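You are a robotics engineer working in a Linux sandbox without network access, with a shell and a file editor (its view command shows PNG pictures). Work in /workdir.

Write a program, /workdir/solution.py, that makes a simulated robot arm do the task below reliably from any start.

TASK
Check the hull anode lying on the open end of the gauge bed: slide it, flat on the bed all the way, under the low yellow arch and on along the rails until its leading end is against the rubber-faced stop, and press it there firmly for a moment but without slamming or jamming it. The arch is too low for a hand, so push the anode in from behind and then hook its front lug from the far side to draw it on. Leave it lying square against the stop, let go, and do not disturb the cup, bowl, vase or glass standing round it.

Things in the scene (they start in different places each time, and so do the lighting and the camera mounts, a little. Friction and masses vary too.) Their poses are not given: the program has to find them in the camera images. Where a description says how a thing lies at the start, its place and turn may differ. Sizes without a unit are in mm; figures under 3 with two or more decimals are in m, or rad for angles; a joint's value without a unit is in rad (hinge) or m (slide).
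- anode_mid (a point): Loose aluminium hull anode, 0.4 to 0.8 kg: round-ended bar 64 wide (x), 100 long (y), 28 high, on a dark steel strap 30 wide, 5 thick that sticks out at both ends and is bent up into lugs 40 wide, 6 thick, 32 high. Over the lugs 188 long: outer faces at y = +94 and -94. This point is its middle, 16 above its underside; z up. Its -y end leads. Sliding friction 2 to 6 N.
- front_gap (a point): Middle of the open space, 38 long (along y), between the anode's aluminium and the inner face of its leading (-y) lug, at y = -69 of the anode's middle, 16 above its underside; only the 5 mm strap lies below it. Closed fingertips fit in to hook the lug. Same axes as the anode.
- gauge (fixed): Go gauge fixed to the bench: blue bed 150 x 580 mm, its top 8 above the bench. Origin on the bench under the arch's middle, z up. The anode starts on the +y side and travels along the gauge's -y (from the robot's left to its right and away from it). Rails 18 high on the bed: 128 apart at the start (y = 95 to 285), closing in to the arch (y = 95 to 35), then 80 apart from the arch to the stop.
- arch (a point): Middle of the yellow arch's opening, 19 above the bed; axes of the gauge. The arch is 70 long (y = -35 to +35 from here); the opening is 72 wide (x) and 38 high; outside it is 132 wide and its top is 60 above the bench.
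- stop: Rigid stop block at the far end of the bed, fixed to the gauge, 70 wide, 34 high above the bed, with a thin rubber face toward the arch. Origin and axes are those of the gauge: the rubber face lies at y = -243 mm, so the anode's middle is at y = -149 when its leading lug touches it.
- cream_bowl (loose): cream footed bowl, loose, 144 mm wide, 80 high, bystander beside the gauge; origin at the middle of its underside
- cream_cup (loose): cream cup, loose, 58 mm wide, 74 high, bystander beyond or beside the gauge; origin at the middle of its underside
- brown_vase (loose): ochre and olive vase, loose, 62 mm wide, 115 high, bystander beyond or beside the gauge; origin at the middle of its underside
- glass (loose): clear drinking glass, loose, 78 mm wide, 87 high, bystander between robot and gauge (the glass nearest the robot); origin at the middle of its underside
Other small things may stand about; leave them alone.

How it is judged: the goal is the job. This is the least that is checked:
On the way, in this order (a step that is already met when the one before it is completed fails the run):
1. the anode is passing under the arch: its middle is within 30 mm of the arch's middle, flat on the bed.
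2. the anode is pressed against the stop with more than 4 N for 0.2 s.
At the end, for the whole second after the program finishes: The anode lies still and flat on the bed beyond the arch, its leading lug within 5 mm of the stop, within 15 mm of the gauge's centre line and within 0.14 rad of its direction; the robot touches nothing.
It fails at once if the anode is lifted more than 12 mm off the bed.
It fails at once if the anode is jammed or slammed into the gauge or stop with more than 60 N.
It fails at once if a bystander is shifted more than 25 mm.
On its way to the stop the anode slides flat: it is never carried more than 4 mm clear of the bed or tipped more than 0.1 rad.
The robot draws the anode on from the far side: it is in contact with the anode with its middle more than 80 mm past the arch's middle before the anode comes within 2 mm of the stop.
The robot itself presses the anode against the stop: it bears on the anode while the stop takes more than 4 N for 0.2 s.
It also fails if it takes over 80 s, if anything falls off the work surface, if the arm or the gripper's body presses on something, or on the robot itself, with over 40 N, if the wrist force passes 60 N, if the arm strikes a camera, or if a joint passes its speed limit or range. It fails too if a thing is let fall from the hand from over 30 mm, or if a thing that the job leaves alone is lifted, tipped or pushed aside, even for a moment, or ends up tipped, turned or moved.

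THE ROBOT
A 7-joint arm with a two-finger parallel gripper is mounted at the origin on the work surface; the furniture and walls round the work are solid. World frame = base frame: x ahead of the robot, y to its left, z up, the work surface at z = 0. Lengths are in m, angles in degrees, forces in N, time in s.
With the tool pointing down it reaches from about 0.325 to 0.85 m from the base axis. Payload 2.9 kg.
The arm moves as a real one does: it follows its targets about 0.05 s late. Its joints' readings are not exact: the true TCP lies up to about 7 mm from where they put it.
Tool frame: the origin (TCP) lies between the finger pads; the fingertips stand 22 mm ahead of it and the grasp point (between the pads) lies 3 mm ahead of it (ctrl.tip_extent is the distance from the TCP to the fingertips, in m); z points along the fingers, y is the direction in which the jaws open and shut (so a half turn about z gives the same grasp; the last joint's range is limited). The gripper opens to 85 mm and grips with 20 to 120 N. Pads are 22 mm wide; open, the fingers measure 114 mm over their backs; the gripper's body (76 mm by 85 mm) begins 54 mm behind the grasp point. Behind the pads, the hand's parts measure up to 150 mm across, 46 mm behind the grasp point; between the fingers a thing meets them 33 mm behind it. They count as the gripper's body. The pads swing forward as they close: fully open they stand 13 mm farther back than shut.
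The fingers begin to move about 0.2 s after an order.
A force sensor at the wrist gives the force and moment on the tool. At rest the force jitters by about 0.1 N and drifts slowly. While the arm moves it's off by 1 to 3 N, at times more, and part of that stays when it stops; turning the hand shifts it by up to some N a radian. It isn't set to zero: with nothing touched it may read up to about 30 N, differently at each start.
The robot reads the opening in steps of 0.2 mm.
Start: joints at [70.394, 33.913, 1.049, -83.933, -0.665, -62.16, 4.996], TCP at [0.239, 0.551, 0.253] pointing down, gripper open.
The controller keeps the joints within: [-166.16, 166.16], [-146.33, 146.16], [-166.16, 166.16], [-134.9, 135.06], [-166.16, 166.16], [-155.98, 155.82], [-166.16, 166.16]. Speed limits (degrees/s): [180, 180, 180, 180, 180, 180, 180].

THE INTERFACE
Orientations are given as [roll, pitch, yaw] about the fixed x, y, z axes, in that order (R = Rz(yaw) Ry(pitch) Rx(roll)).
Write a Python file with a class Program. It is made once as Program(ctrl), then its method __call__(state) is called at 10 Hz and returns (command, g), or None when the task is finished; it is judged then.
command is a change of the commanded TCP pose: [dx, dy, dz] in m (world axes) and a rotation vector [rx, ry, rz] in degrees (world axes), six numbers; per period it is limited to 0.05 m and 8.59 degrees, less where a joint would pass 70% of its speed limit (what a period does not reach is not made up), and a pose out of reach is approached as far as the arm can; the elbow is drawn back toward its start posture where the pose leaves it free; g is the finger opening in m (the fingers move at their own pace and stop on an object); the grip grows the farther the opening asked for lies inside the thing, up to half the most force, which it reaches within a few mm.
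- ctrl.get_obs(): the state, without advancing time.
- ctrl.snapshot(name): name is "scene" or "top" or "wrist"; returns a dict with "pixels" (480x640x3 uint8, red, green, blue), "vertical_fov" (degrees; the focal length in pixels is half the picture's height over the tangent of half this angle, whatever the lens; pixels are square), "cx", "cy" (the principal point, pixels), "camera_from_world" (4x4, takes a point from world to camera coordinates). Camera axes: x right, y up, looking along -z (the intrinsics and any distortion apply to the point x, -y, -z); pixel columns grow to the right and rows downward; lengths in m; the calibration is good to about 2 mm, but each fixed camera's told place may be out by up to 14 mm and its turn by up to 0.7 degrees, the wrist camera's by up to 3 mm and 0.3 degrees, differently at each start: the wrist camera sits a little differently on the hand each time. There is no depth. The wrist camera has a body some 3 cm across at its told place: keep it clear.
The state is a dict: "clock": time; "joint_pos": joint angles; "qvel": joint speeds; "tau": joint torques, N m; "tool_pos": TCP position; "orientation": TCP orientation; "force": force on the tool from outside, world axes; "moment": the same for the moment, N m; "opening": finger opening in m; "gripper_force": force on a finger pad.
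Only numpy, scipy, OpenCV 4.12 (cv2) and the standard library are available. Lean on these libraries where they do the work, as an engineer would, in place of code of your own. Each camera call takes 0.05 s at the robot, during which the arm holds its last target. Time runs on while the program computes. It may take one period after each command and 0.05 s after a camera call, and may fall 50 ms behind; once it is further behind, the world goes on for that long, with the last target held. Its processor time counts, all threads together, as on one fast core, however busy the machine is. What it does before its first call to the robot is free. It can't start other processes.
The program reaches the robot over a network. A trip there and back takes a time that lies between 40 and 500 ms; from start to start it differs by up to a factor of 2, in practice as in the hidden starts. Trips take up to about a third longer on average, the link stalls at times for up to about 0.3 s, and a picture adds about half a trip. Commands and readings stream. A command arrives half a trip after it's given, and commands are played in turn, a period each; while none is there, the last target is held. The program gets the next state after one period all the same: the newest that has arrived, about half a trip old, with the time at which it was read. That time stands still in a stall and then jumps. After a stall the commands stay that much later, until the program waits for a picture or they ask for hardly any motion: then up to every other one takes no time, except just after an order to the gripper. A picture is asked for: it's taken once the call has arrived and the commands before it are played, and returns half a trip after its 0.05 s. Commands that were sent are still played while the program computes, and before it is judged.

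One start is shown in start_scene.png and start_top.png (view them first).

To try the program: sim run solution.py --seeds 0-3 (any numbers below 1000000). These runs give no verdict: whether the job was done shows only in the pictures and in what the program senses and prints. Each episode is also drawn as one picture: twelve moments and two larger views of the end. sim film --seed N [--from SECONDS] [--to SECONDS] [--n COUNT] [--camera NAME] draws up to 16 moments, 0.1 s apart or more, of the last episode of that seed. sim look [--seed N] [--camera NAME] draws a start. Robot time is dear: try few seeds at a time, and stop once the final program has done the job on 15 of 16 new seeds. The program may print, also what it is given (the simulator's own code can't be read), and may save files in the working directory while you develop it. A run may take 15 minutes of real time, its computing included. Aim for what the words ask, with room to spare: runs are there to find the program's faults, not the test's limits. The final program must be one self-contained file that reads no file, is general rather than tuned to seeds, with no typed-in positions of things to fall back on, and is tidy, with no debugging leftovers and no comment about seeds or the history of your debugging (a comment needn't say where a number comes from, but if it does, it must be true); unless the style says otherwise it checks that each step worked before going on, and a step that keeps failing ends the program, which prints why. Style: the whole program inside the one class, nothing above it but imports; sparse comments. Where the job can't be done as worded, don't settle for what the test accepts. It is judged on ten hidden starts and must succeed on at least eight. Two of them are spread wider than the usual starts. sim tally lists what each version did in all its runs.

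```bash
cd /workdir; ls -la; sim --help
```

View /workdir/start_scene.png

View /workdir/start_top.png

```text
total 672
drwxr-xr-x  3 agent agent   4096 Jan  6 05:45 .
drwxr-xr-x 23 root  root    4096 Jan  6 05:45 ..
drwxr-xr-x  2 agent agent   4096 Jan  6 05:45 pics
-rw-r--r--  1 agent agent 356570 Jan  1  1970 start_scene.png
-rw-r--r--  1 agent agent 312012 Jan  1  1970 start_top.png
usage: sim [-h] {run,look,film,tally} ...

positional arguments:
  {run,look,film,tally}

options:
  -h, --help            show this help message and exit
```

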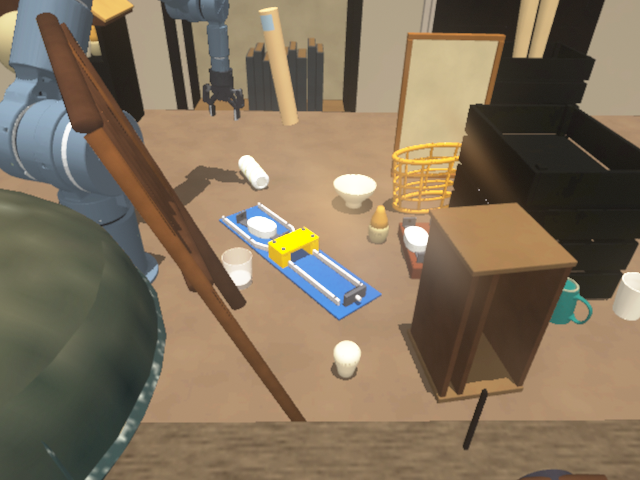

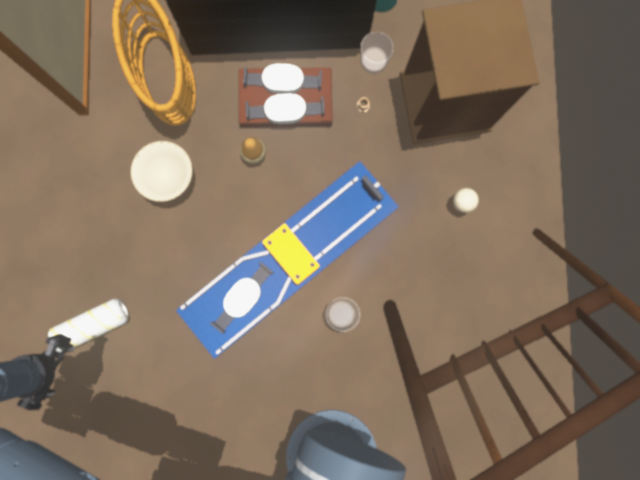

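```bash
cd /workdir; sim run --help; sim look --help; sim film --help; ls pics; for s in 1 2 3 4 5 6; do sim look --seed $s --camera top; done; sim look --seed 1 --camera wrist; nproc; python3 -c "import numpy,scipy,cv2;print(numpy.__version__,scipy.__version__)"
```

```text
usage: sim run [-h] [--seeds SEEDS] [--film] program

positional arguments:
  program

options:
  -h, --help     show this help message and exit
  --seeds SEEDS
  --film
usage: sim look [-h] [--seed SEED] [--camera CAMERA]

options:
  -h, --help       show this help message and exit
  --seed SEED
  --camera CAMERA
usage: sim film [-h] [--seed SEED] [--from START] [--to STOP] [--n N]
                [--camera CAMERA]

options:
  -h, --help       show this help message and exit
  --seed SEED
  --from START
  --to STOP
  --n N
  --camera CAMERA
picture: /workdir/pics/look_1.png
picture: /workdir/pics/look_2.png
picture: /workdir/pics/look_3.png
picture: /workdir/pics/look_4.png
picture: /workdir/pics/look_5.png
picture: /workdir/pics/look_6.png
picture: /workdir/pics/look_7.png
4
2.3.5 1.16.1
```

```bash
cd /workdir; python3 -c "
import cv2,numpy as np
im=[cv2.imread(f'pics/look_{i}.png') for i in range(1,8)]
print([i.shape for i in im])
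cv2.imwrite('m.png',np.vstack([np.hstack(im[0:3]),np.hstack(im[3:6])]))"
```

View /workdir/m.png

View /workdir/pics/look_7.png

```text
[(480, 640, 3), (480, 640, 3), (480, 640, 3), (480, 640, 3), (480, 640, 3), (480, 640, 3), (480, 640, 3)]
```

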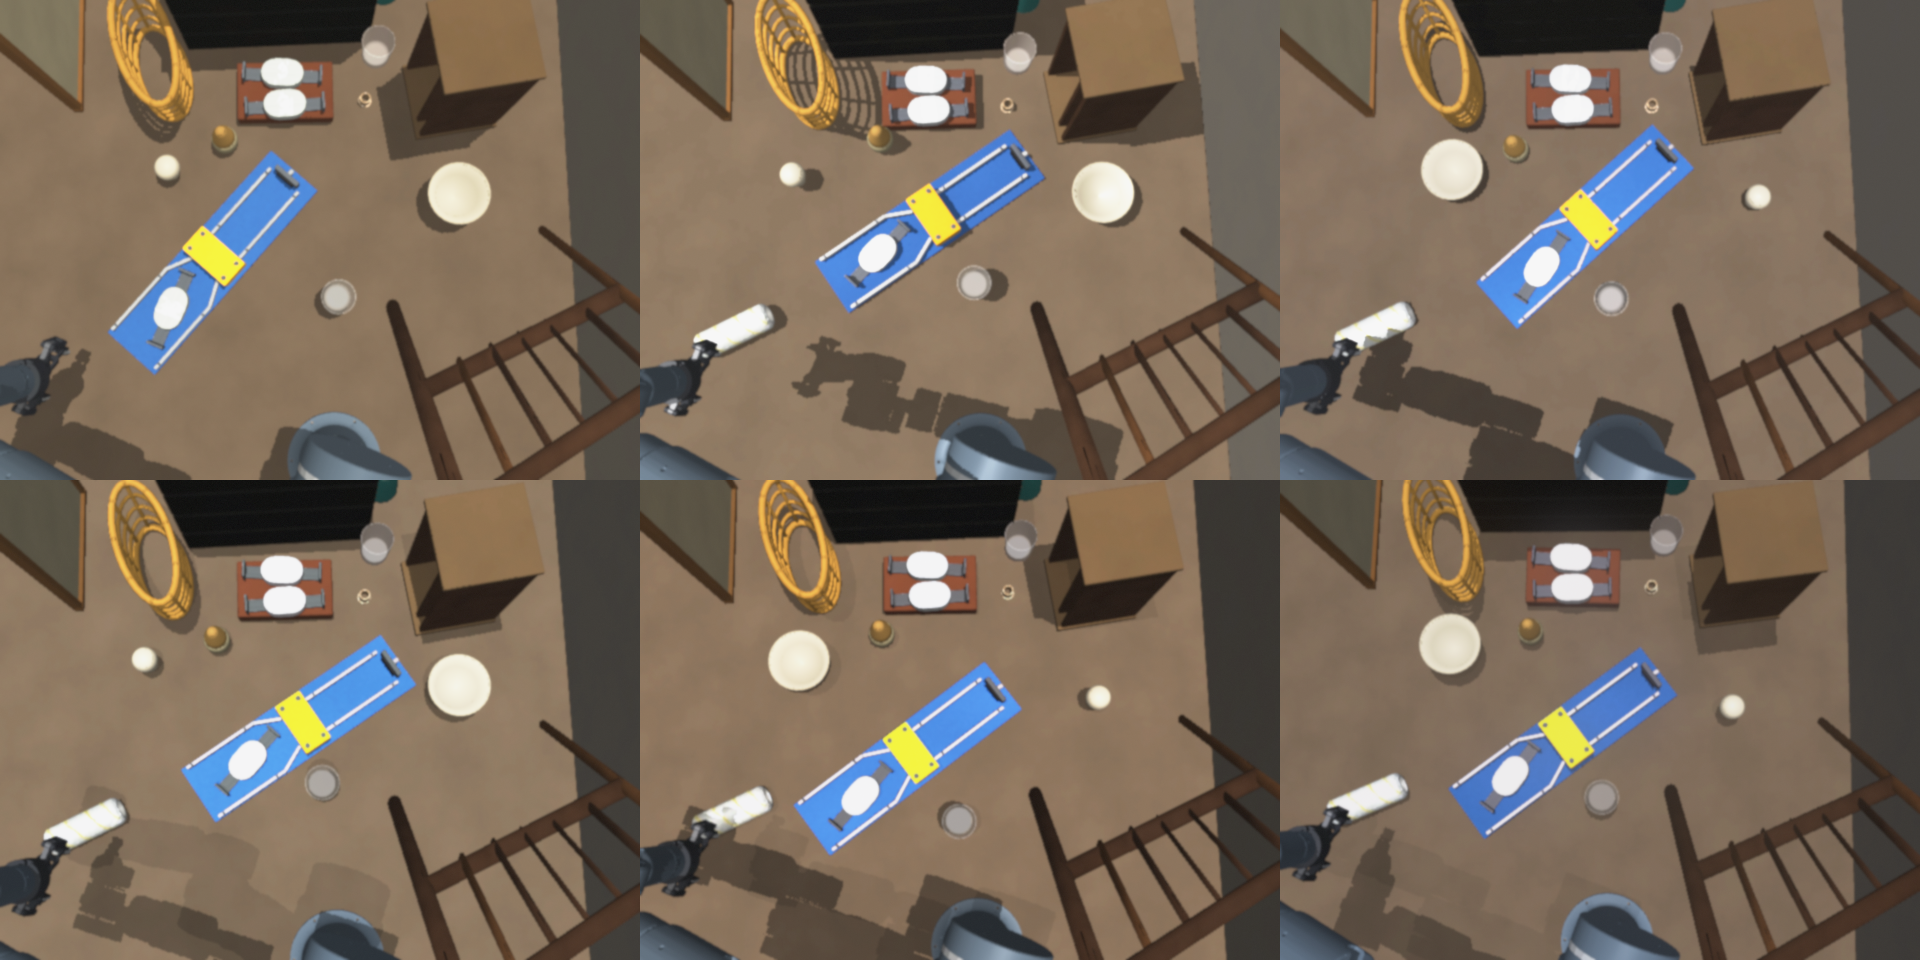

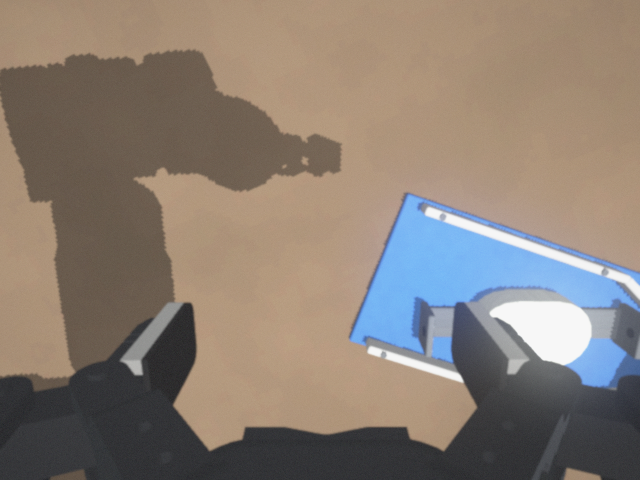

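```bash
cd /workdir; mkdir -p data; cat > survey.py <<'E'
import numpy as np, cv2, pickle, time
from scipy.spatial.transform import Rotation as Rot
class Program:
    def __init__(s, ctrl):
        s.c=ctrl; s.g=0.085; s.gen=s.run(); s.rec=[]; s.log=[]
    def __call__(s, st):
        s.s=st; s.log.append(st)
        try: return next(s.gen), s.g
        except StopIteration: return None
    def snap(s,n):
        d=s.c.snapshot(n); d['state']=s.c.get_obs(); d['name']=n; d['cmd']=(s.p.copy(),s.R.as_matrix()); s.rec.append(d); return d
    def bp(s,d,uv,z):
        T=np.linalg.inv(d['camera_from_world']); f=240/np.tan(np.radians(d['vertical_fov'])/2)
        uv=np.asarray(uv,float).reshape(-1,2)
        r=np.c_[(uv[:,0]-d['cx'])/f,-(uv[:,1]-d['cy'])/f,-np.ones(len(uv))]@T[:3,:3].T
        return T[:3,3]+r*((z-T[2,3])/r[:,2])[:,None]
    def move(s,p,R,v=0.2):
        dp=p-s.p; dr=(R*s.R.inv()).as_rotvec(degrees=True)
        n=int(max(np.linalg.norm(dp)/v*15,np.linalg.norm(dr)/3,4))
        w=np.diff(0.5-0.5*np.cos(np.linspace(0,np.pi,n+1)))
        for k in w: yield np.r_[dp*k,dr*k]
        s.p=p;s.R=R
        for i in range(8): yield np.zeros(6)
        print('at',np.round(p,4),np.round(s.s['tool_pos']-p,4),np.round(s.s['orientation'],2),np.round(s.s['joint_pos']),np.round(s.s['force'],1),s.s['clock'])
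    def run(s):
        s.p=np.array(s.s['tool_pos']); s.R=Rot.from_euler('xyz',s.s['orientation'],degrees=True)
        print(s.s, s.c.tip_extent)
        s.g=0
        for n in ('scene','wrist','top'):
            d=s.snap(n); print(n,{k:v for k,v in d.items() if k not in('pixels','state','cmd')}, np.linalg.inv(d['camera_from_world'])[:3,3])
        w=np.linalg.inv(s.rec[1]['camera_from_world'])
        off=s.R.inv().apply(w[:3,3]-s.p); print('cam in tool',off, s.R.inv().as_matrix()@w[:3,:3])
        h=cv2.cvtColor(d['pixels'],cv2.COLOR_RGB2HSV)
        m=cv2.inRange(h,(100,120,90),(120,255,255)); m=cv2.morphologyEx(m,cv2.MORPH_CLOSE,np.ones((31,31),np.uint8))
        c=max(cv2.findContours(m,0,1)[0],key=cv2.contourArea)
        P=s.bp(d,c,0.008)[:,:2]; r=cv2.minAreaRect((P*1000).astype(np.float32)); print(r)
        a=np.radians(r[2]+(0 if r[1][0]>r[1][1] else 90)); u=np.array([np.cos(a),np.sin(a),0]); u*=-np.sign(u[1])
        o=np.r_[np.array(r[0])/1000,0]
        x=u*np.sign(off[0]); z=np.array([0,0,-1.]); R=Rot.from_matrix(np.c_[x,np.cross(z,x),z])
        for y,z in ((0.2,0.25),(0.22,0.15),(0.28,0.10),(0.05,0.2),(-0.05,0.2),(-0.1,0.12)):
            yield from s.move(o-u*y+[0,0,z],R)
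            s.snap('wrist'); s.snap('top'); s.snap('scene')
        pickle.dump((s.rec,s.log),open(f'data/survey_{int(time.time()*1000)}.pkl','wb'))
E
sim run survey.py --seeds 1-2; ls data
```

```text
seed 1: ran (18.8 s, 0.05 s of it while the program computed)
  peaks (forces smoothed over 0.04 s; joint_speed as a share of its limit): {'wrist_N': 2.92, 'joint_speed': 0.21}
  printed:
    {'clock': 0.0, 'joint_pos': array([ 70.39219511,  34.48427331,   1.14141785, -83.91719048,
            -0.60204001, -62.16038192,   4.99617113]), 'qvel': array([-0.49380274, -0.24111124, -0.38492731,  0.22698443, -0.07211505,
           -0.02558312,  0.01156347]), 'tau': array([-2.81883578e-01, -8.17337325e+01, -6.90746940e+00,  3.93870960e+01,
           -1.75735056e+00, -9.61371354e-02,  3.68716940e-03]), 'tool_pos': array([0.2370659 , 0.55013117, 0.24718432]), 'orientation': array([-179.93213842,    0.56268191,   66.62339837]), 'force': array([ 1.15781537, -7.23353888, -3.30031104]), 'moment': array([-0.07801054,  0.02447493, -0.09051816]), 'gripper_force': 0.0, 'opening': 0.08536} 0.022
    scene {'vertical_fov': 54.779447758017064, 'cx': 318.09709990537414, 'cy': 243.9758570813776, 'camera_from_world': array([[ 9.99998160e-01, -1.76250984e-03,  7.56894145e-04,
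            -5.51488037e-01],
           [ 4.29494297e-04,  5.90315828e-01,  8.07172249e-01,
            -6.73395135e-02],
           [-1.86945562e-03, -8.07170439e-01,  5.90315499e-01,
            -1.25697070e+00],
           [ 0.00000000e+00,  0.00000000e+00,  0.00000000e+00,
             1.00000000e+00]]), 'name': 'scene'} [ 0.54916609 -0.97581001  0.79678129]
    wrist {'vertical_fov': 58.58602257670918, 'cx': 321.00559184014514, 'cy': 233.16791032076293, 'camera_from_world': array([[ 9.18394624e-01, -3.95665349e-01, -4.96923405e-04,
             2.77623723e-03],
           [ 3.80823642e-01,  8.84284310e-01, -2.70212162e-01,
            -5.42850315e-01],
           [ 1.07353011e-01,  2.47972157e-01,  9.62800675e-01,
            -5.32566406e-01],
           [ 0.00000000e+00,  0.00000000e+00,  0.00000000e+00,
             1.00000000e+00]]), 'name': 'wrist'} [0.26135316 0.61319412 0.36607192]
    top {'vertical_fov': 41.524402299465265, 'cx': 315.66599567919855, 'cy': 239.06234754959843, 'camera_from_world': array([[-1.89420520e-02, -9.99819169e-01, -1.68184667e-03,
             6.05376641e-02],
           [ 9.94950008e-01, -1.90155861e-02,  9.85539908e-02,
            -4.99205770e-01],
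           [-9.85681505e-02,  1.93461454e-04,  9.95130284e-01,
            -1.46569106e+00],
           [ 0.00000000e+00,  0.00000000e+00,  0.00000000e+00,
             1.00000000e+00]]), 'name': 'top'} [0.35336104 0.05131758 1.5078541 ]
    cam in tool [ 0.06635228 -0.00286959 -0.11954166] [[ 1.21122761e-03  9.65407120e-01  2.60744367e-01]
     [ 9.99999022e-01 -9.86975157e-04 -9.90984341e-04]
     [-6.99355126e-04  2.60745312e-01 -9.65407372e-01]]
    ((455.58221435546875, 294.5852966308594), (147.74948120117188, 575.1763916015625), 47.75712585449219)
    at [0.3075 0.429  0.25  ] [0.0015 0.0004 0.0061] [179.93  -0.56 -42.3 ] [ 69.  32. -14. -91.   8. -58.  95.] [-4.1 -5.4 -3.2] 5.0083
    at [0.2927 0.4425 0.15  ] [ 0.0008 -0.0004  0.0036] [179.68  -0.6  -42.34] [ 68.  38.  -9. -98.   7. -45.  98.] [-4.1 -5.2 -3.5] 7.1583
    at [0.2483 0.4828 0.1   ] [0.001  0.0009 0.0059] [179.97  -0.56 -42.22] [ 72.  43.  -6. -98.   6. -40. 105.] [-3.9 -5.7 -2.9] 9.1167
    at [0.4186 0.3282 0.2   ] [0.0018 0.0007 0.0064] [179.97  -0.56 -42.23] [ 47.  32.  -5. -97.   3. -51.  83.] [-3.8 -5.6 -3.3] 12.3833
    at [0.4926 0.261  0.2   ] [0.0014 0.0009 0.0061] [179.95  -0.57 -42.15] [ 36.  34.  -4. -93.   2. -53.  73.] [-4.  -5.2 -3.3] 14.5583
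    at [0.5296 0.2274 0.12  ] [0.0011 0.0002 0.0056] [179.84  -0.53 -42.21] [ 30.  42.  -2. -93.   1. -45.  69.] [-4.3 -5.4 -3.1] 16.725
seed 2: ran (20.59 s)
  peaks (forces smoothed over 0.04 s; joint_speed as a share of its limit): {'wrist_N': 2.78, 'joint_speed': 0.16}
  printed:
    {'clock': 0.0, 'joint_pos': array([ 70.39230374,  34.48427608,   1.14146975, -83.91711767,
            -0.60212782, -62.16031717,   4.99622491]), 'qvel': array([-0.42660511, -0.22296059, -0.40678207,  0.15446467, -0.07773086,
           -0.0487951 , -0.00249874]), 'tau': array([-2.82488691e-01, -8.17373763e+01, -6.91340247e+00,  3.93823272e+01,
           -1.75979919e+00, -9.73923681e-02, -5.44559802e-04]), 'tool_pos': array([0.2370652 , 0.55013278, 0.24718471]), 'orientation': array([-179.93217513,    0.56254279,   66.62353644]), 'force': array([ -0.29381772,  -2.79859919, -10.97443125]), 'moment': array([ 0.10421528,  0.14819124, -0.04133847]), 'gripper_force': 0.0, 'opening': 0.08536} 0.022
    scene {'vertical_fov': 54.779447758017064, 'cx': 318.09709990537414, 'cy': 243.9758570813776, 'camera_from_world': array([[ 0.99990376,  0.01223591,  0.00653826, -0.51538352],
           [-0.01251941,  0.59277403,  0.80527152, -0.05256354],
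           [ 0.00597752, -0.80527587,  0.59287017, -1.27639519],
           [ 0.        ,  0.        ,  0.        ,  1.        ]]), 'name': 'scene'} [ 0.52230554 -0.99038577  0.80243426]
    wrist {'vertical_fov': 58.58602257670918, 'cx': 321.00559184014514, 'cy': 233.16791032076293, 'camera_from_world': array([[ 9.18390459e-01, -3.95675017e-01, -4.94986097e-04,
             2.78087539e-03],
           [ 3.80822935e-01,  8.84255848e-01, -2.70306284e-01,
            -5.42797594e-01],
           [ 1.07391138e-01,  2.48058210e-01,  9.62774256e-01,
            -5.32562891e-01],
           [ 0.00000000e+00,  0.00000000e+00,  0.00000000e+00,
             1.00000000e+00]]), 'name': 'wrist'} [0.26134838 0.61317887 0.36601762]
    top {'vertical_fov': 41.524402299465265, 'cx': 315.66599567919855, 'cy': 239.06234754959843, 'camera_from_world': array([[-0.03051801, -0.99949904, -0.00838572,  0.06348757],
           [ 0.9922094 , -0.03130712,  0.12058347, -0.52907544],
           [-0.1207856 , -0.00464042,  0.99266777, -1.49227261],
           [ 0.        ,  0.        ,  0.        ,  1.        ]]), 'name': 'top'} [0.3466461  0.03996717 1.54566107]
    cam in tool [ 0.06633601 -0.00286634 -0.11948665] [[ 1.19827051e-03  9.65381009e-01  2.60841083e-01]
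     [ 9.99999037e-01 -9.74063055e-04 -9.88829595e-04]
     [-7.00521651e-04  2.60842017e-01 -9.65381247e-01]]
    ((584.5443115234375, 107.77201843261719), (149.0596923828125, 580.6278686523438), 32.91780471801758)
    at [0.4759 0.2757 0.25  ] [-0.0002 -0.0004  0.0062] [179.59  -0.53 -57.13] [ 44.  34. -14. -87.   8. -60.  85.] [ -2.9  -3.  -11. ] 5.6583
    at [0.465  0.2925 0.15  ] [0.0002 0.0001 0.0033] [179.64  -0.57 -57.14] [ 43.  40.  -9. -94.   7. -47.  89.] [ -2.8  -2.7 -11. ] 7.9917
    at [0.4324 0.3428 0.1   ] [0.0011 0.001  0.0054] [179.93  -0.55 -57.11] [ 48.  43.  -6. -96.   6. -41.  96.] [ -2.   -3.  -10.8] 10.125
    at [0.5574 0.1497 0.2   ] [0.0022 0.0007 0.0067] [180.    -0.58 -57.07] [ 22.  36.  -3. -90.   1. -54.  76.] [ -2.7  -2.7 -10.9] 13.5667
    at [0.6117 0.0658 0.2   ] [0.0018 0.0013 0.0066] [180.    -0.59 -56.97] [ 11.  39.  -0. -83.  -0. -58.  68.] [ -2.3  -2.5 -10.9] 15.9
    at [0.6389 0.0238 0.12  ] [0.0014 0.0007 0.0056] [179.87  -0.54 -56.97] [  6.  46.   1. -83.  -2. -51.  65.] [ -2.   -2.9 -10.7] 18.2333
seed 1 drawn, picture: /workdir/pics/film_2_1.png
seed 2 drawn, picture: /workdir/pics/film_2_2.png
2 run
survey_1799214458871.pkl
survey_1799214461916.pkl
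```

```bash
cd /workdir; python3 -c "
import cv2,numpy as np,pickle,glob
for k,f in enumerate(sorted(glob.glob('data/survey*'))):
    rec,log=pickle.load(open(f,'rb'))
    im=[d['pixels'][...,::-1] for d in rec if d['name']=='wrist'][1:]
    cv2.imwrite(f'm{k}.png',np.vstack([np.hstack(im[0:3]),np.hstack(im[3:6])]))
    for s in log[:60:2]: print(round(s['clock'],2),s['tool_pos'].round(4),s['force'].round(1),s['opening'])
"
```

View /workdir/m0.png

View /workdir/m1.png

View /workdir/pics/film_2_2.png

```text
0.0 [0.2371 0.5501 0.2472] [ 1.2 -7.2 -3.3] 0.08536
0.8 [0.2371 0.5502 0.2473] [ 1.2 -7.1 -3.2] 0.08536
1.0 [0.2379 0.5496 0.2475] [ 0.5 -6.9 -2.9] 0.075466
1.21 [0.2431 0.546  0.2531] [ 1.2 -7.1 -3.8] 0.045202
1.41 [0.2453 0.544  0.2558] [ 1.4 -6.5 -3.1] 0.01358
1.6 [0.2484 0.5375 0.2555] [-0.1 -6.1 -4.1] 0.0
1.81 [0.253  0.5296 0.2558] [-0.4 -6.6 -2.4] 0.0
2.0 [0.2579 0.5213 0.256 ] [-0.4 -7.4 -3.7] 0.0
2.21 [0.2637 0.5113 0.2563] [-0.  -6.4 -3.8] 0.0
2.4 [0.2694 0.5015 0.2567] [-1.  -8.4 -2. ] 0.0
2.6 [0.2756 0.4911 0.2572] [-2.4 -6.8 -2.7] 0.0
2.8 [0.2817 0.4807 0.2578] [-2.7 -7.7 -2. ] 0.0
3.0 [0.2876 0.4707 0.2583] [-3.6 -7.4 -3.3] 0.0
3.2 [0.2924 0.4617 0.2586] [-2.1 -6.8 -4.3] 0.0
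3.4 [0.2959 0.4542 0.2585] [-3.1 -7.  -3.1] 0.0
3.61 [0.2982 0.4479 0.2579] [-3.8 -5.8 -4.2] 0.0
3.8 [0.3016 0.4423 0.2579] [-3.1 -6.  -3. ] 0.0
4.0 [0.3046 0.4371 0.2578] [-4.3 -5.2 -3.7] 0.0
4.2 [0.3088 0.4298 0.2572] [-3.9 -6.1 -3.1] 0.0
4.41 [0.309  0.4294 0.2564] [-4.1 -5.4 -3. ] 0.0
4.61 [0.3091 0.4294 0.2563] [-3.9 -5.4 -3.3] 0.0
4.8 [0.309  0.4294 0.2562] [-3.9 -5.3 -3.1] 0.0
5.01 [0.309  0.4294 0.2561] [-4.1 -5.4 -3.2] 0.0
5.87 [0.3093 0.4299 0.2561] [-3.3 -5.6 -2.5] 0.0
6.07 [0.307  0.435  0.2382] [-3.4 -6.5 -0.5] 0.0
6.27 [0.3026 0.4386 0.1931] [-3.6 -5.7 -2.5] 0.0
6.46 [0.297  0.4421 0.1614] [-3.7 -5.4 -4.8] 0.0
6.66 [0.2945 0.4438 0.157 ] [-3.7 -5.5 -2.8] 0.0
6.86 [0.2926 0.4428 0.1548] [-4.  -4.8 -3.4] 0.0
7.06 [0.2936 0.4424 0.1536] [-3.8 -5.5 -3.3] 0.0
0.0 [0.2371 0.5501 0.2472] [ -0.3  -2.8 -11. ] 0.08536
0.96 [0.2371 0.5502 0.2473] [ -0.2  -2.8 -10.6] 0.08536
1.16 [0.2373 0.55   0.2473] [ -0.9  -2.6 -10.8] 0.079928
1.36 [0.2429 0.5467 0.2533] [ -1.   -3.  -11.9] 0.051604
1.56 [0.25   0.5381 0.2543] [ -0.7  -2.  -11.4] 0.020176
1.76 [0.26   0.5262 0.2538] [  0.2  -4.  -11.1] 0.0
1.96 [0.2716 0.5128 0.254 ] [ -1.4  -3.  -10.5] 0.0
2.16 [0.2852 0.4972 0.2542] [ -0.6  -2.6 -10.8] 0.0
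2.35 [0.2998 0.4805 0.2545] [ -0.7  -2.3 -10.7] 0.0
2.56 [0.317  0.4607 0.2547] [ -1.   -3.4 -10. ] 0.0
2.76 [0.3346 0.4406 0.2555] [ -0.9  -1.8 -12.6] 0.0
2.95 [0.3521 0.4209 0.2571] [ -1.5  -3.8 -10.5] 0.0
3.16 [0.3714 0.3994 0.2597] [ -1.1  -4.1 -10.1] 0.0
3.36 [0.3892 0.3785 0.2618] [-1.7 -3.9 -9.8] 0.0
3.56 [0.4051 0.357  0.2599] [ -0.9  -2.5 -11.1] 0.0
3.76 [0.4207 0.3377 0.2588] [ -2.3  -2.5 -10.6] 0.0
3.96 [0.4365 0.3218 0.2591] [ -1.4  -2.8 -10.8] 0.0
4.16 [0.4504 0.3078 0.2592] [ -4.   -2.5 -10.4] 0.0
4.36 [0.4608 0.2952 0.2593] [ -3.4  -3.2 -11.4] 0.0
4.56 [0.4693 0.2845 0.259 ] [ -1.8  -2.5 -11.3] 0.0
4.76 [0.474  0.2793 0.2562] [ -2.   -2.5 -10.8] 0.0
4.96 [0.4772 0.2765 0.2547] [ -2.7  -3.  -11.2] 0.0
5.16 [0.4787 0.2774 0.2532] [ -2.8  -3.1 -11.4] 0.0
5.36 [0.4774 0.2764 0.2559] [ -2.5  -2.8 -11. ] 0.0
5.56 [0.476  0.2755 0.2564] [ -2.8  -2.5 -10.6] 0.0
6.59 [0.4773 0.2761 0.2563] [ -2.4  -2.8 -10.8] 0.0
6.79 [0.478  0.2772 0.2539] [ -1.7  -2.8 -10.1] 0.0
6.99 [0.476  0.2825 0.2241] [ -2.   -4.1 -10.7] 0.0
7.18 [0.4726 0.2863 0.181 ] [ -1.4  -3.  -11.2] 0.0
7.39 [0.4683 0.2906 0.1575] [ -2.9  -2.7 -11.8] 0.0
```

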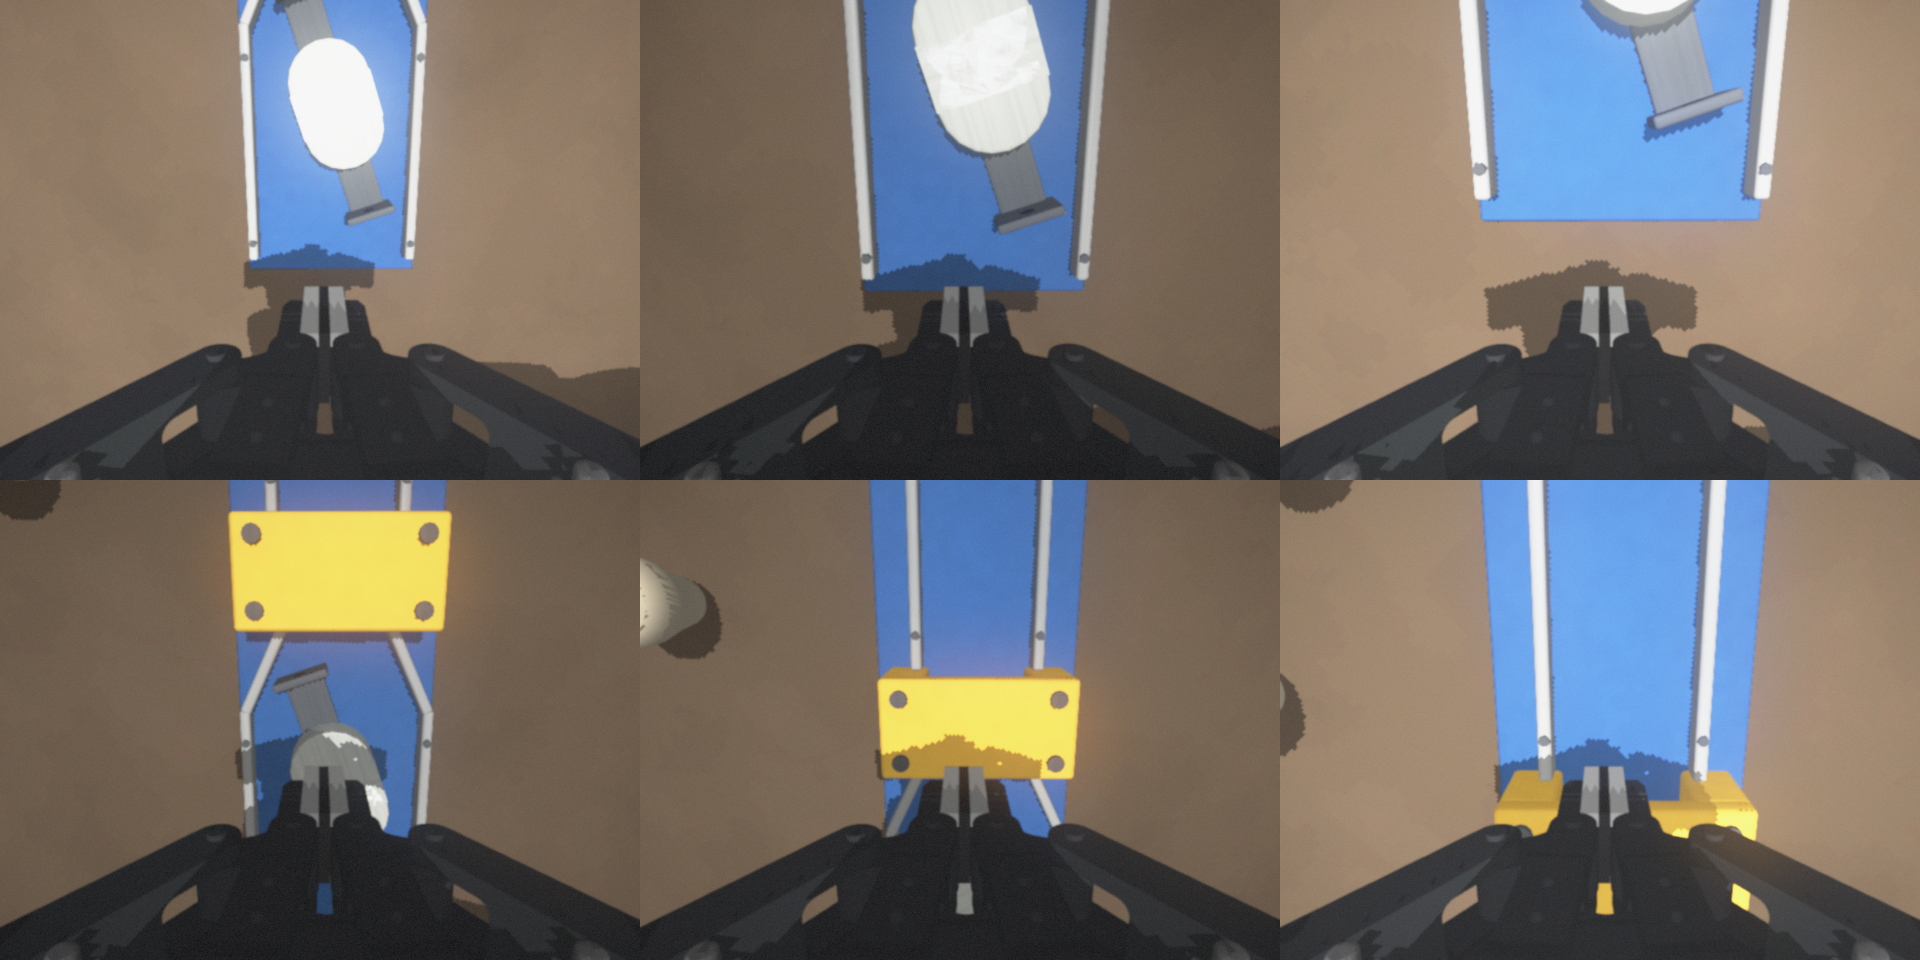

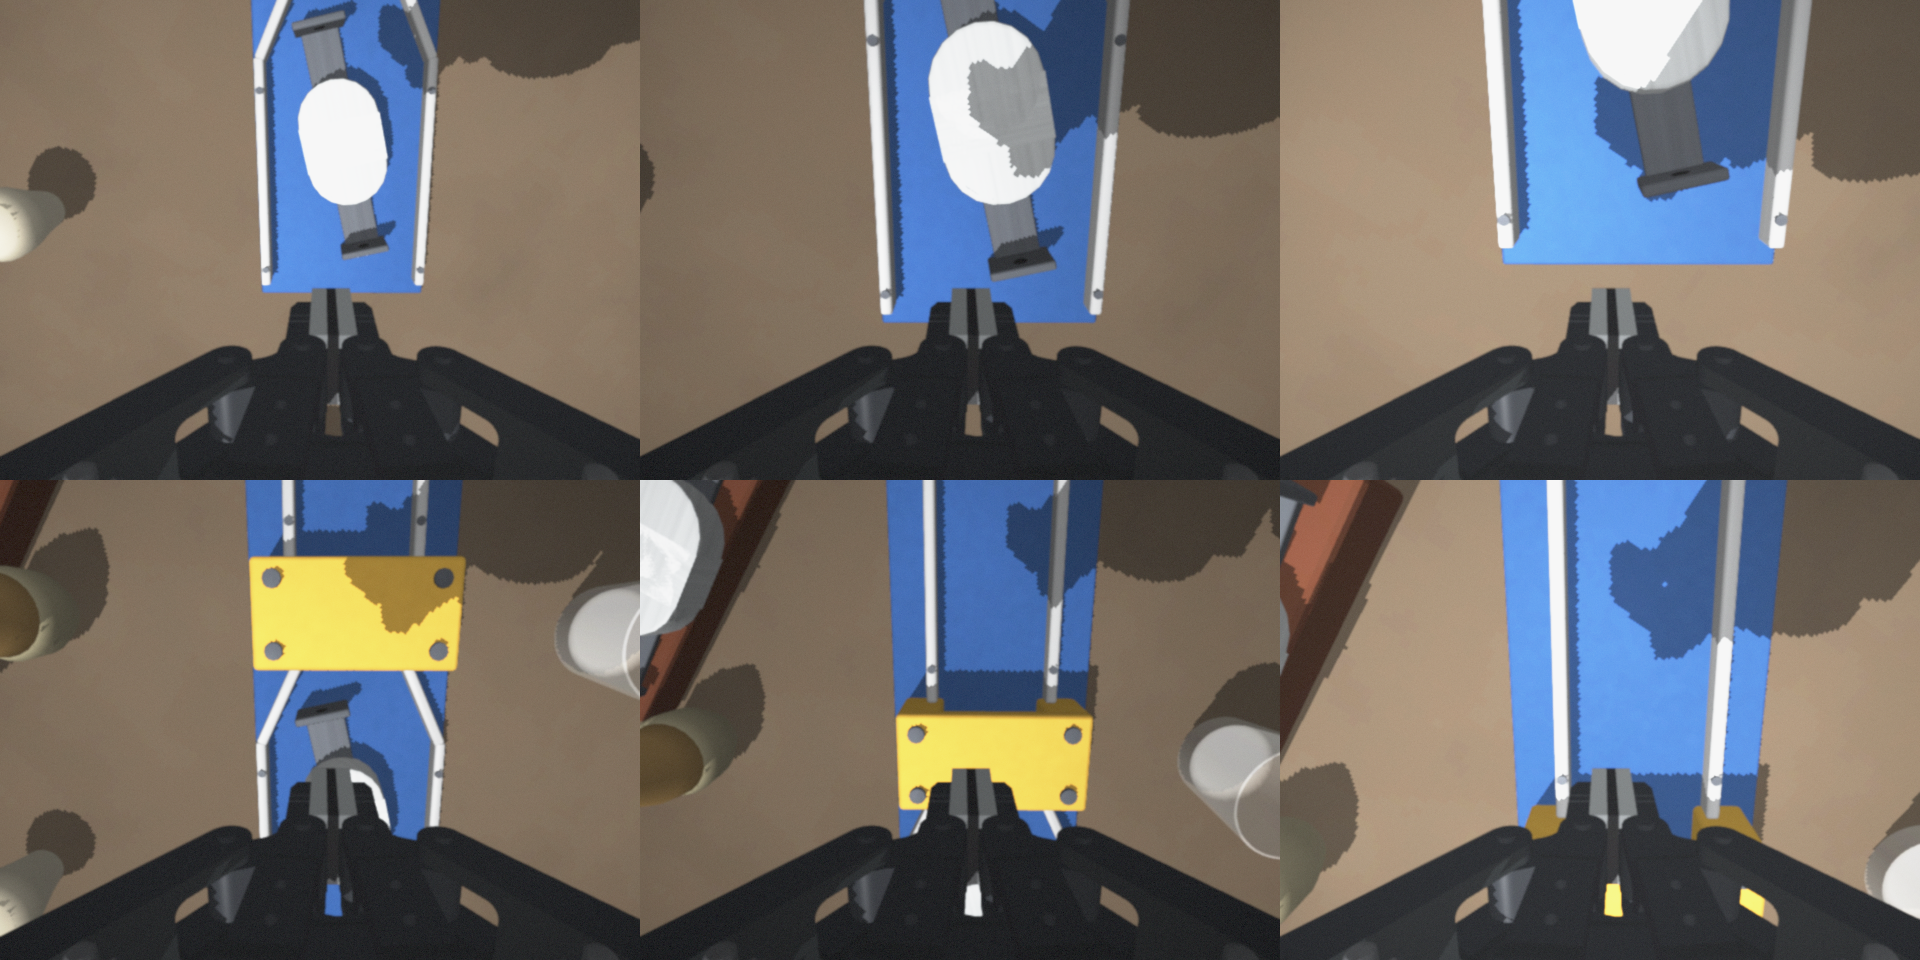

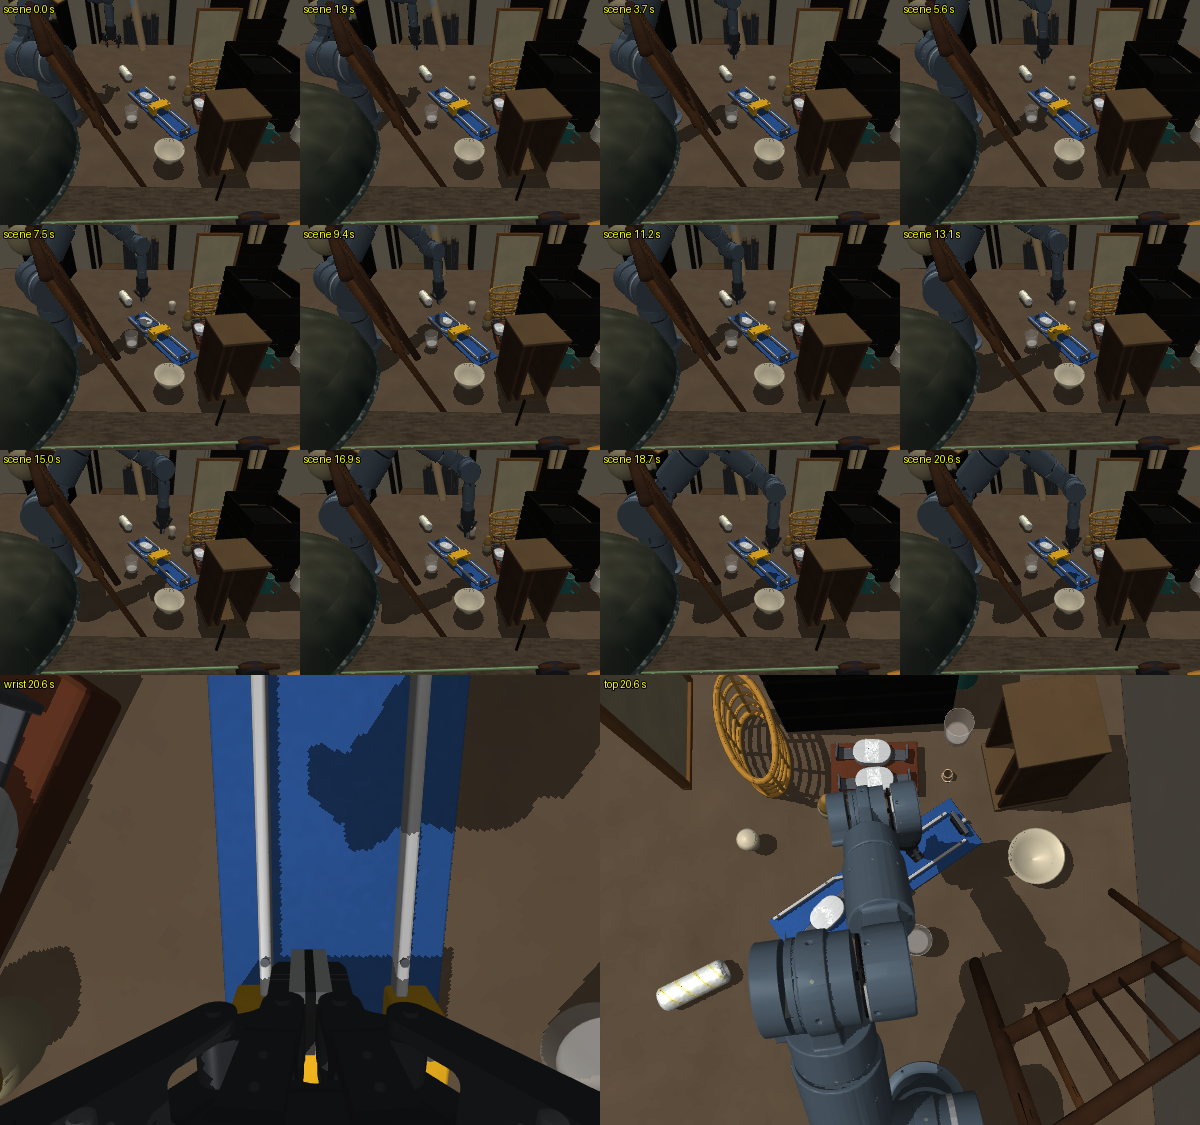

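```bash
cd /workdir; cat > solution.py <<'E'
import itertools

import cv2
import numpy as np
from scipy.ndimage import map_coordinates
from scipy.optimize import least_squares, minimize
from scipy.spatial.transform import Rotation


class Program:
    """Push the anode under the arch, hook its front lug and draw it against the stop.

    Lengths are in m. Unless named otherwise, points are in the gauge's frame (travel
    is along -y). The gauge's pose is (x, y, z, yaw), the anode's (x, y, yaw) on the gauge.
    """

    BED_HALF = (0.075, 0.290)
    BED_TOP = 0.008
    RAIL_TOP = 0.026
    ARCH_HALF = (0.066, 0.035)
    ARCH_TOP = 0.060
    STOP_FACE = -0.243
    LUG_OUTER = 0.094
    LUG_INNER = 0.088
    GAP_MIDDLE = -0.069
    PAD_HALF = 0.011

    class Failure(Exception):
        pass

    # ---- geometry ----

    @staticmethod
    def frame(x, y, z, yaw):
        c, s = np.cos(yaw), np.sin(yaw)
        return np.array([[c, -s, 0, x], [s, c, 0, y], [0, 0, 1, z], [0, 0, 0, 1]])

    @staticmethod
    def transform(matrix, points):
        return np.asarray(points) @ matrix[:3, :3].T + matrix[:3, 3]

    @staticmethod
    def box(xs, ys, zs):
        return np.array(list(itertools.product(xs, ys, zs)))

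    @staticmethod
    def focal(view):
        return view["pixels"].shape[0] / 2 / np.tan(np.radians(view["vertical_fov"]) / 2)

    def project(self, view, world_from_part, points):
        p = self.transform(view["camera_from_world"] @ world_from_part, points)
        return p[:, :2] / p[:, 2:] * [-self.focal(view), self.focal(view)] + [view["cx"], view["cy"]]

    def unproject(self, view, pixels, height):
        camera = np.linalg.inv(view["camera_from_world"])
        xy = (np.reshape(pixels, (-1, 2)) - [view["cx"], view["cy"]]) / self.focal(view)
        rays = np.c_[xy * [1, -1], -np.ones(len(xy))] @ camera[:3, :3].T
        return camera[:2, 3] + rays[:, :2] * (height - camera[2, 3]) / rays[:, 2:]

    def paint(self, view, world_from_part, solids):
        """Silhouette of a list of convex solids."""
        mask = np.zeros(view["pixels"].shape[:2], np.uint8)
        for solid in solids:
            corners = np.round(16 * self.project(view, world_from_part, solid)).astype(np.int32)
            cv2.fillConvexPoly(mask, cv2.convexHull(corners), 1, shift=4)
        return mask

    # ---- vision ----

    @staticmethod
    def colour_masks(view):
        r, g, b = cv2.split(view["pixels"].astype(np.float32))
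        blue = (b - r > 0.24 * (b + r + 20)) & (b > g)
        yellow = (g - b > 0.28 * (g + b + 20)) & (g > 0.62 * r) & (r > 0.85 * g)
        speck = np.ones((3, 3), np.uint8)
        return [cv2.morphologyEx(m.astype(np.uint8), cv2.MORPH_OPEN, speck) for m in (blue, yellow)]

    def spot_gauge(self, view):
        """Rough pose of the gauge from the overhead camera, or None."""
        blue, yellow = self.colour_masks(view)
        near_blue = cv2.dilate(blue, np.ones((41, 41), np.uint8))
        joined = cv2.morphologyEx(blue | (yellow & near_blue), cv2.MORPH_CLOSE, np.ones((11, 11), np.uint8))
        count, labels = cv2.connectedComponents(joined)
        for label in range(1, count):
            pixels = cv2.findNonZero(blue * (labels == label))
            if pixels is None or len(pixels) < 500:
                continue
            outline = self.unproject(view, cv2.convexHull(pixels), self.BED_TOP)
            centre, size, angle = cv2.minAreaRect(outline.astype(np.float32))
            if np.allclose(sorted(size), 2 * np.array(self.BED_HALF), atol=0.035):
                yaw = np.radians(angle) + (np.pi / 2 if size[0] > size[1] else 0)
                # Of the two ways along the bed, travel runs to the robot's right and away.
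                if np.cos(yaw) + np.sin(yaw) < 0:
                    yaw += np.pi
                return np.array([*centre, 0, yaw])
        return None

    def outline_distance(self, mask):
        """Signed distance in pixels from the convex outline of a mask."""
        hull = cv2.fillConvexPoly(np.zeros_like(mask), cv2.convexHull(cv2.findNonZero(mask)), 1)
        outside, inside = (cv2.distanceTransform(m, cv2.DIST_L2, 5) for m in (1 - hull, hull))
        return np.where(hull > 0, 0.5 - inside, outside - 0.5)

    def fit_gauge(self, view, guess):
        """Fit the arch's top and the bed's sides in a wrist view from over the arch, or None."""
        ax, ay = self.ARCH_HALF
        bx, by = self.BED_HALF
        t = np.linspace(-0.85, 0.85, 15)
        arch = np.r_[self.box(t * ax, (-ay, ay), [self.ARCH_TOP]), self.box((-ax, ax), t * ay, [self.ARCH_TOP])]
        bed = self.box((-bx, bx), np.linspace(-0.07, 0.07, 15), [self.BED_TOP])
        regions = (self.box((-bx - 0.03, bx + 0.03), (-0.15, 0.15), [self.BED_TOP]),
                   self.box((-ax - 0.03, ax + 0.03), (-ay - 0.04, ay + 0.04), [self.ARCH_TOP]))
        blue, yellow = (mask & self.paint(view, self.frame(*guess), [region])
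                        for mask, region in zip(self.colour_masks(view), regions))
        if min(blue.sum(), yellow.sum()) < 2000:
            return None
        _, labels, stats, _ = cv2.connectedComponentsWithStats(yellow)
        yellow = (labels == 1 + stats[1:, cv2.CC_STAT_AREA].argmax()).astype(np.uint8)
        targets = ((bed, self.outline_distance(blue)), (arch, self.outline_distance(yellow)))

        def misfit(pose):
            return np.concatenate([
                map_coordinates(field, self.project(view, self.frame(*pose), points).T[::-1], order=1, mode="nearest")
                for points, field in targets])

        fit = least_squares(lambda d: misfit(guess + (d - 1) / 100), np.ones(4), loss="soft_l1", diff_step=0.01)
        pose = guess + (fit.x - 1) / 100
        print('gauge', pose.round(4), np.percentile(abs(fit.fun), [50, 80, 100]).round(2))  # DBG
        return pose if np.percentile(abs(fit.fun), 80) < 2 and abs(pose[2]) < 0.02 else None

    def anode_solids(self):
        turn = np.linspace(0, 2 * np.pi, 24, endpoint=False)
        ring = np.c_[0.032 * np.cos(turn), 0.032 * np.sin(turn), np.zeros(24)]
        bar = (ring[:, None] + self.box([0], (-0.018, 0.018), (0, 0.028))).reshape(-1, 3)
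        strap = self.box((-0.015, 0.015), (-self.LUG_INNER, self.LUG_INNER), (0, 0.005))
        lug = self.box((-0.02, 0.02), (self.LUG_INNER, self.LUG_OUTER), (0, 0.032))
        return [bar, strap, lug, lug * [1, -1, 1]]

    def fit_anode(self, view, guesses):
        """Match the anode's silhouette to what hides the blue between the rails, or None."""
        gauge = self.frame(*self.gauge)
        ax, ay = self.ARCH_HALF
        bed = [self.BED_TOP]
        lane = [self.box((-0.061, 0.061), (0.095, 0.288), bed),
                np.r_[self.box((-0.061, 0.061), [0.095], bed), self.box((-0.033, 0.033), [ay], bed)],
                self.box((-0.036, 0.036), (self.STOP_FACE + 0.002, ay), bed)]
        arch = self.box((-ax, ax), (-ay - 0.002, ay + 0.002), (self.BED_TOP, self.ARCH_TOP))
        hand = self.project(view, np.eye(4), [self.fingertip_edge(view)])[0]
        seen = 1 - self.paint(view, gauge, [arch])
        seen[int(hand[1]) - 6:] = 0
        blue = self.colour_masks(view)[0] & seen
        solid = (1 - blue) & seen & self.paint(view, gauge, lane)
        weight = blue.astype(np.float32) - solid
        solids = self.anode_solids()

        def silhouette(pose):
            return self.paint(view, gauge @ self.frame(pose[0], pose[1], self.BED_TOP, pose[2]), solids)

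        def cost(pose):
            return cv2.sumElems(cv2.copyTo(weight, silhouette(pose)))[0]

        start = np.array(min(guesses, key=cost))
        simplex = start + np.r_[np.zeros((1, 3)), np.diag([0.005, 0.005, 0.06])]
        pose = minimize(cost, start, method="Nelder-Mead",
                        options=dict(initial_simplex=simplex, xatol=3e-4, fatol=10, maxfev=150)).x
        shape = silhouette(pose)
        overlap = (shape & solid).sum() / max(1, (solid | (shape & blue)).sum())
        print('anode', pose.round(4), round(overlap, 3), solid.sum())  # DBG
        self.dbg = shape, solid, blue  # DBG
        return pose if overlap > 0.7 and solid.sum() > 1000 else None

    def fingertip_edge(self, view):
        """World point of the fingertips' edge nearest the wrist camera."""
        return self.transform(np.linalg.inv(view["camera_from_world"]), self.tip_in_camera)
E
cat > off.py <<'E'
import pickle,glob,numpy as np,cv2,time
from solution import Program
P=Program(); P.tip_in_camera=np.array([0.0029,-0.0165,-0.151])
ims=[]
for f in sorted(glob.glob('data/survey*')):
    rec,log=pickle.load(open(f,'rb'))
    g=P.spot_gauge(rec[2]); print(g)
    W=[d for d in rec if d['name']=='wrist'][1:]
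    t=time.time(); P.gauge=P.fit_gauge(W[3],g); print(time.time()-t)
    a=None
    for d in W[:4]:
        t=time.time()
        a=P.fit_anode(d,[a] if a is not None else P.box(np.linspace(-.02,.02,3),np.linspace(.12,.21,7),np.linspace(-.4,.4,7))); print(time.time()-t)
        im=d['pixels'][...,::-1].copy()
        cv2.drawContours(im,cv2.findContours(P.dbg[1],1,1)[0],-1,(0,255,0),1)
        cv2.drawContours(im,cv2.findContours(P.dbg[0],1,1)[0],-1,(0,0,255),1)
        for b in (P.box((-.075,.075),(-.29,.29),[.008]),P.box((-.066,.066),(-.035,.035),[.06])):
            cv2.polylines(im,[cv2.convexHull((16*P.project(d,P.frame(*P.gauge),b)).astype(np.int32))],True,(255,0,255),1,shift=4)
        ims.append(im[:340,120:520])
cv2.imwrite('m.png',np.vstack([np.hstack(ims[:4]),np.hstack(ims[4:])]))
for i in range(1,7):
    d=dict(rec[2]); d['pixels']=cv2.imread(f'pics/look_{i}.png')[...,::-1]; print(P.spot_gauge(d))
E
python3 off.py
```

View /workdir/m.png

```text
[0.45576477 0.29462317 0.         0.83322294]
gauge [ 0.4758  0.2673 -0.0075  0.8362] [0.39 0.62 1.15]
0.03050398826599121
anode [-0.0013  0.1552  0.3201] 0.907 14858
0.05420064926147461
anode [-0.0014  0.1561  0.3291] 0.966 22089
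0.024561405181884766
anode [-0.0013  0.1559  0.3299] 0.956 9582
0.023785114288330078
anode [-0.0029  0.1574  0.3225] 0.548 7932
0.029625654220581055
[0.58447516 0.10795216 0.         0.57467268]
gauge [ 0.5746  0.092  -0.0086  0.5713] [0.41 0.75 1.23]
0.03600263595581055
anode [0.0014 0.1587 0.2186] 0.973 13880
0.05711698532104492
anode [0.0016 0.1595 0.2197] 0.98 23776
0.02560567855834961
anode [0.0021 0.16   0.2285] 0.983 18440
0.02287888526916504
anode [2.000e-04 1.614e-01 2.282e-01] 0.963 2179
0.03652620315551758
[0.48986486 0.29778194 0.         0.82318436]
[0.58447516 0.10795216 0.         0.57467268]
[0.57100391 0.07107964 0.         0.70881364]
[0.51624393 0.08856522 0.         0.56976228]
[0.44578296 0.16538055 0.         0.61888841]
[0.48208833 0.12765034 0.         0.60996482]
```

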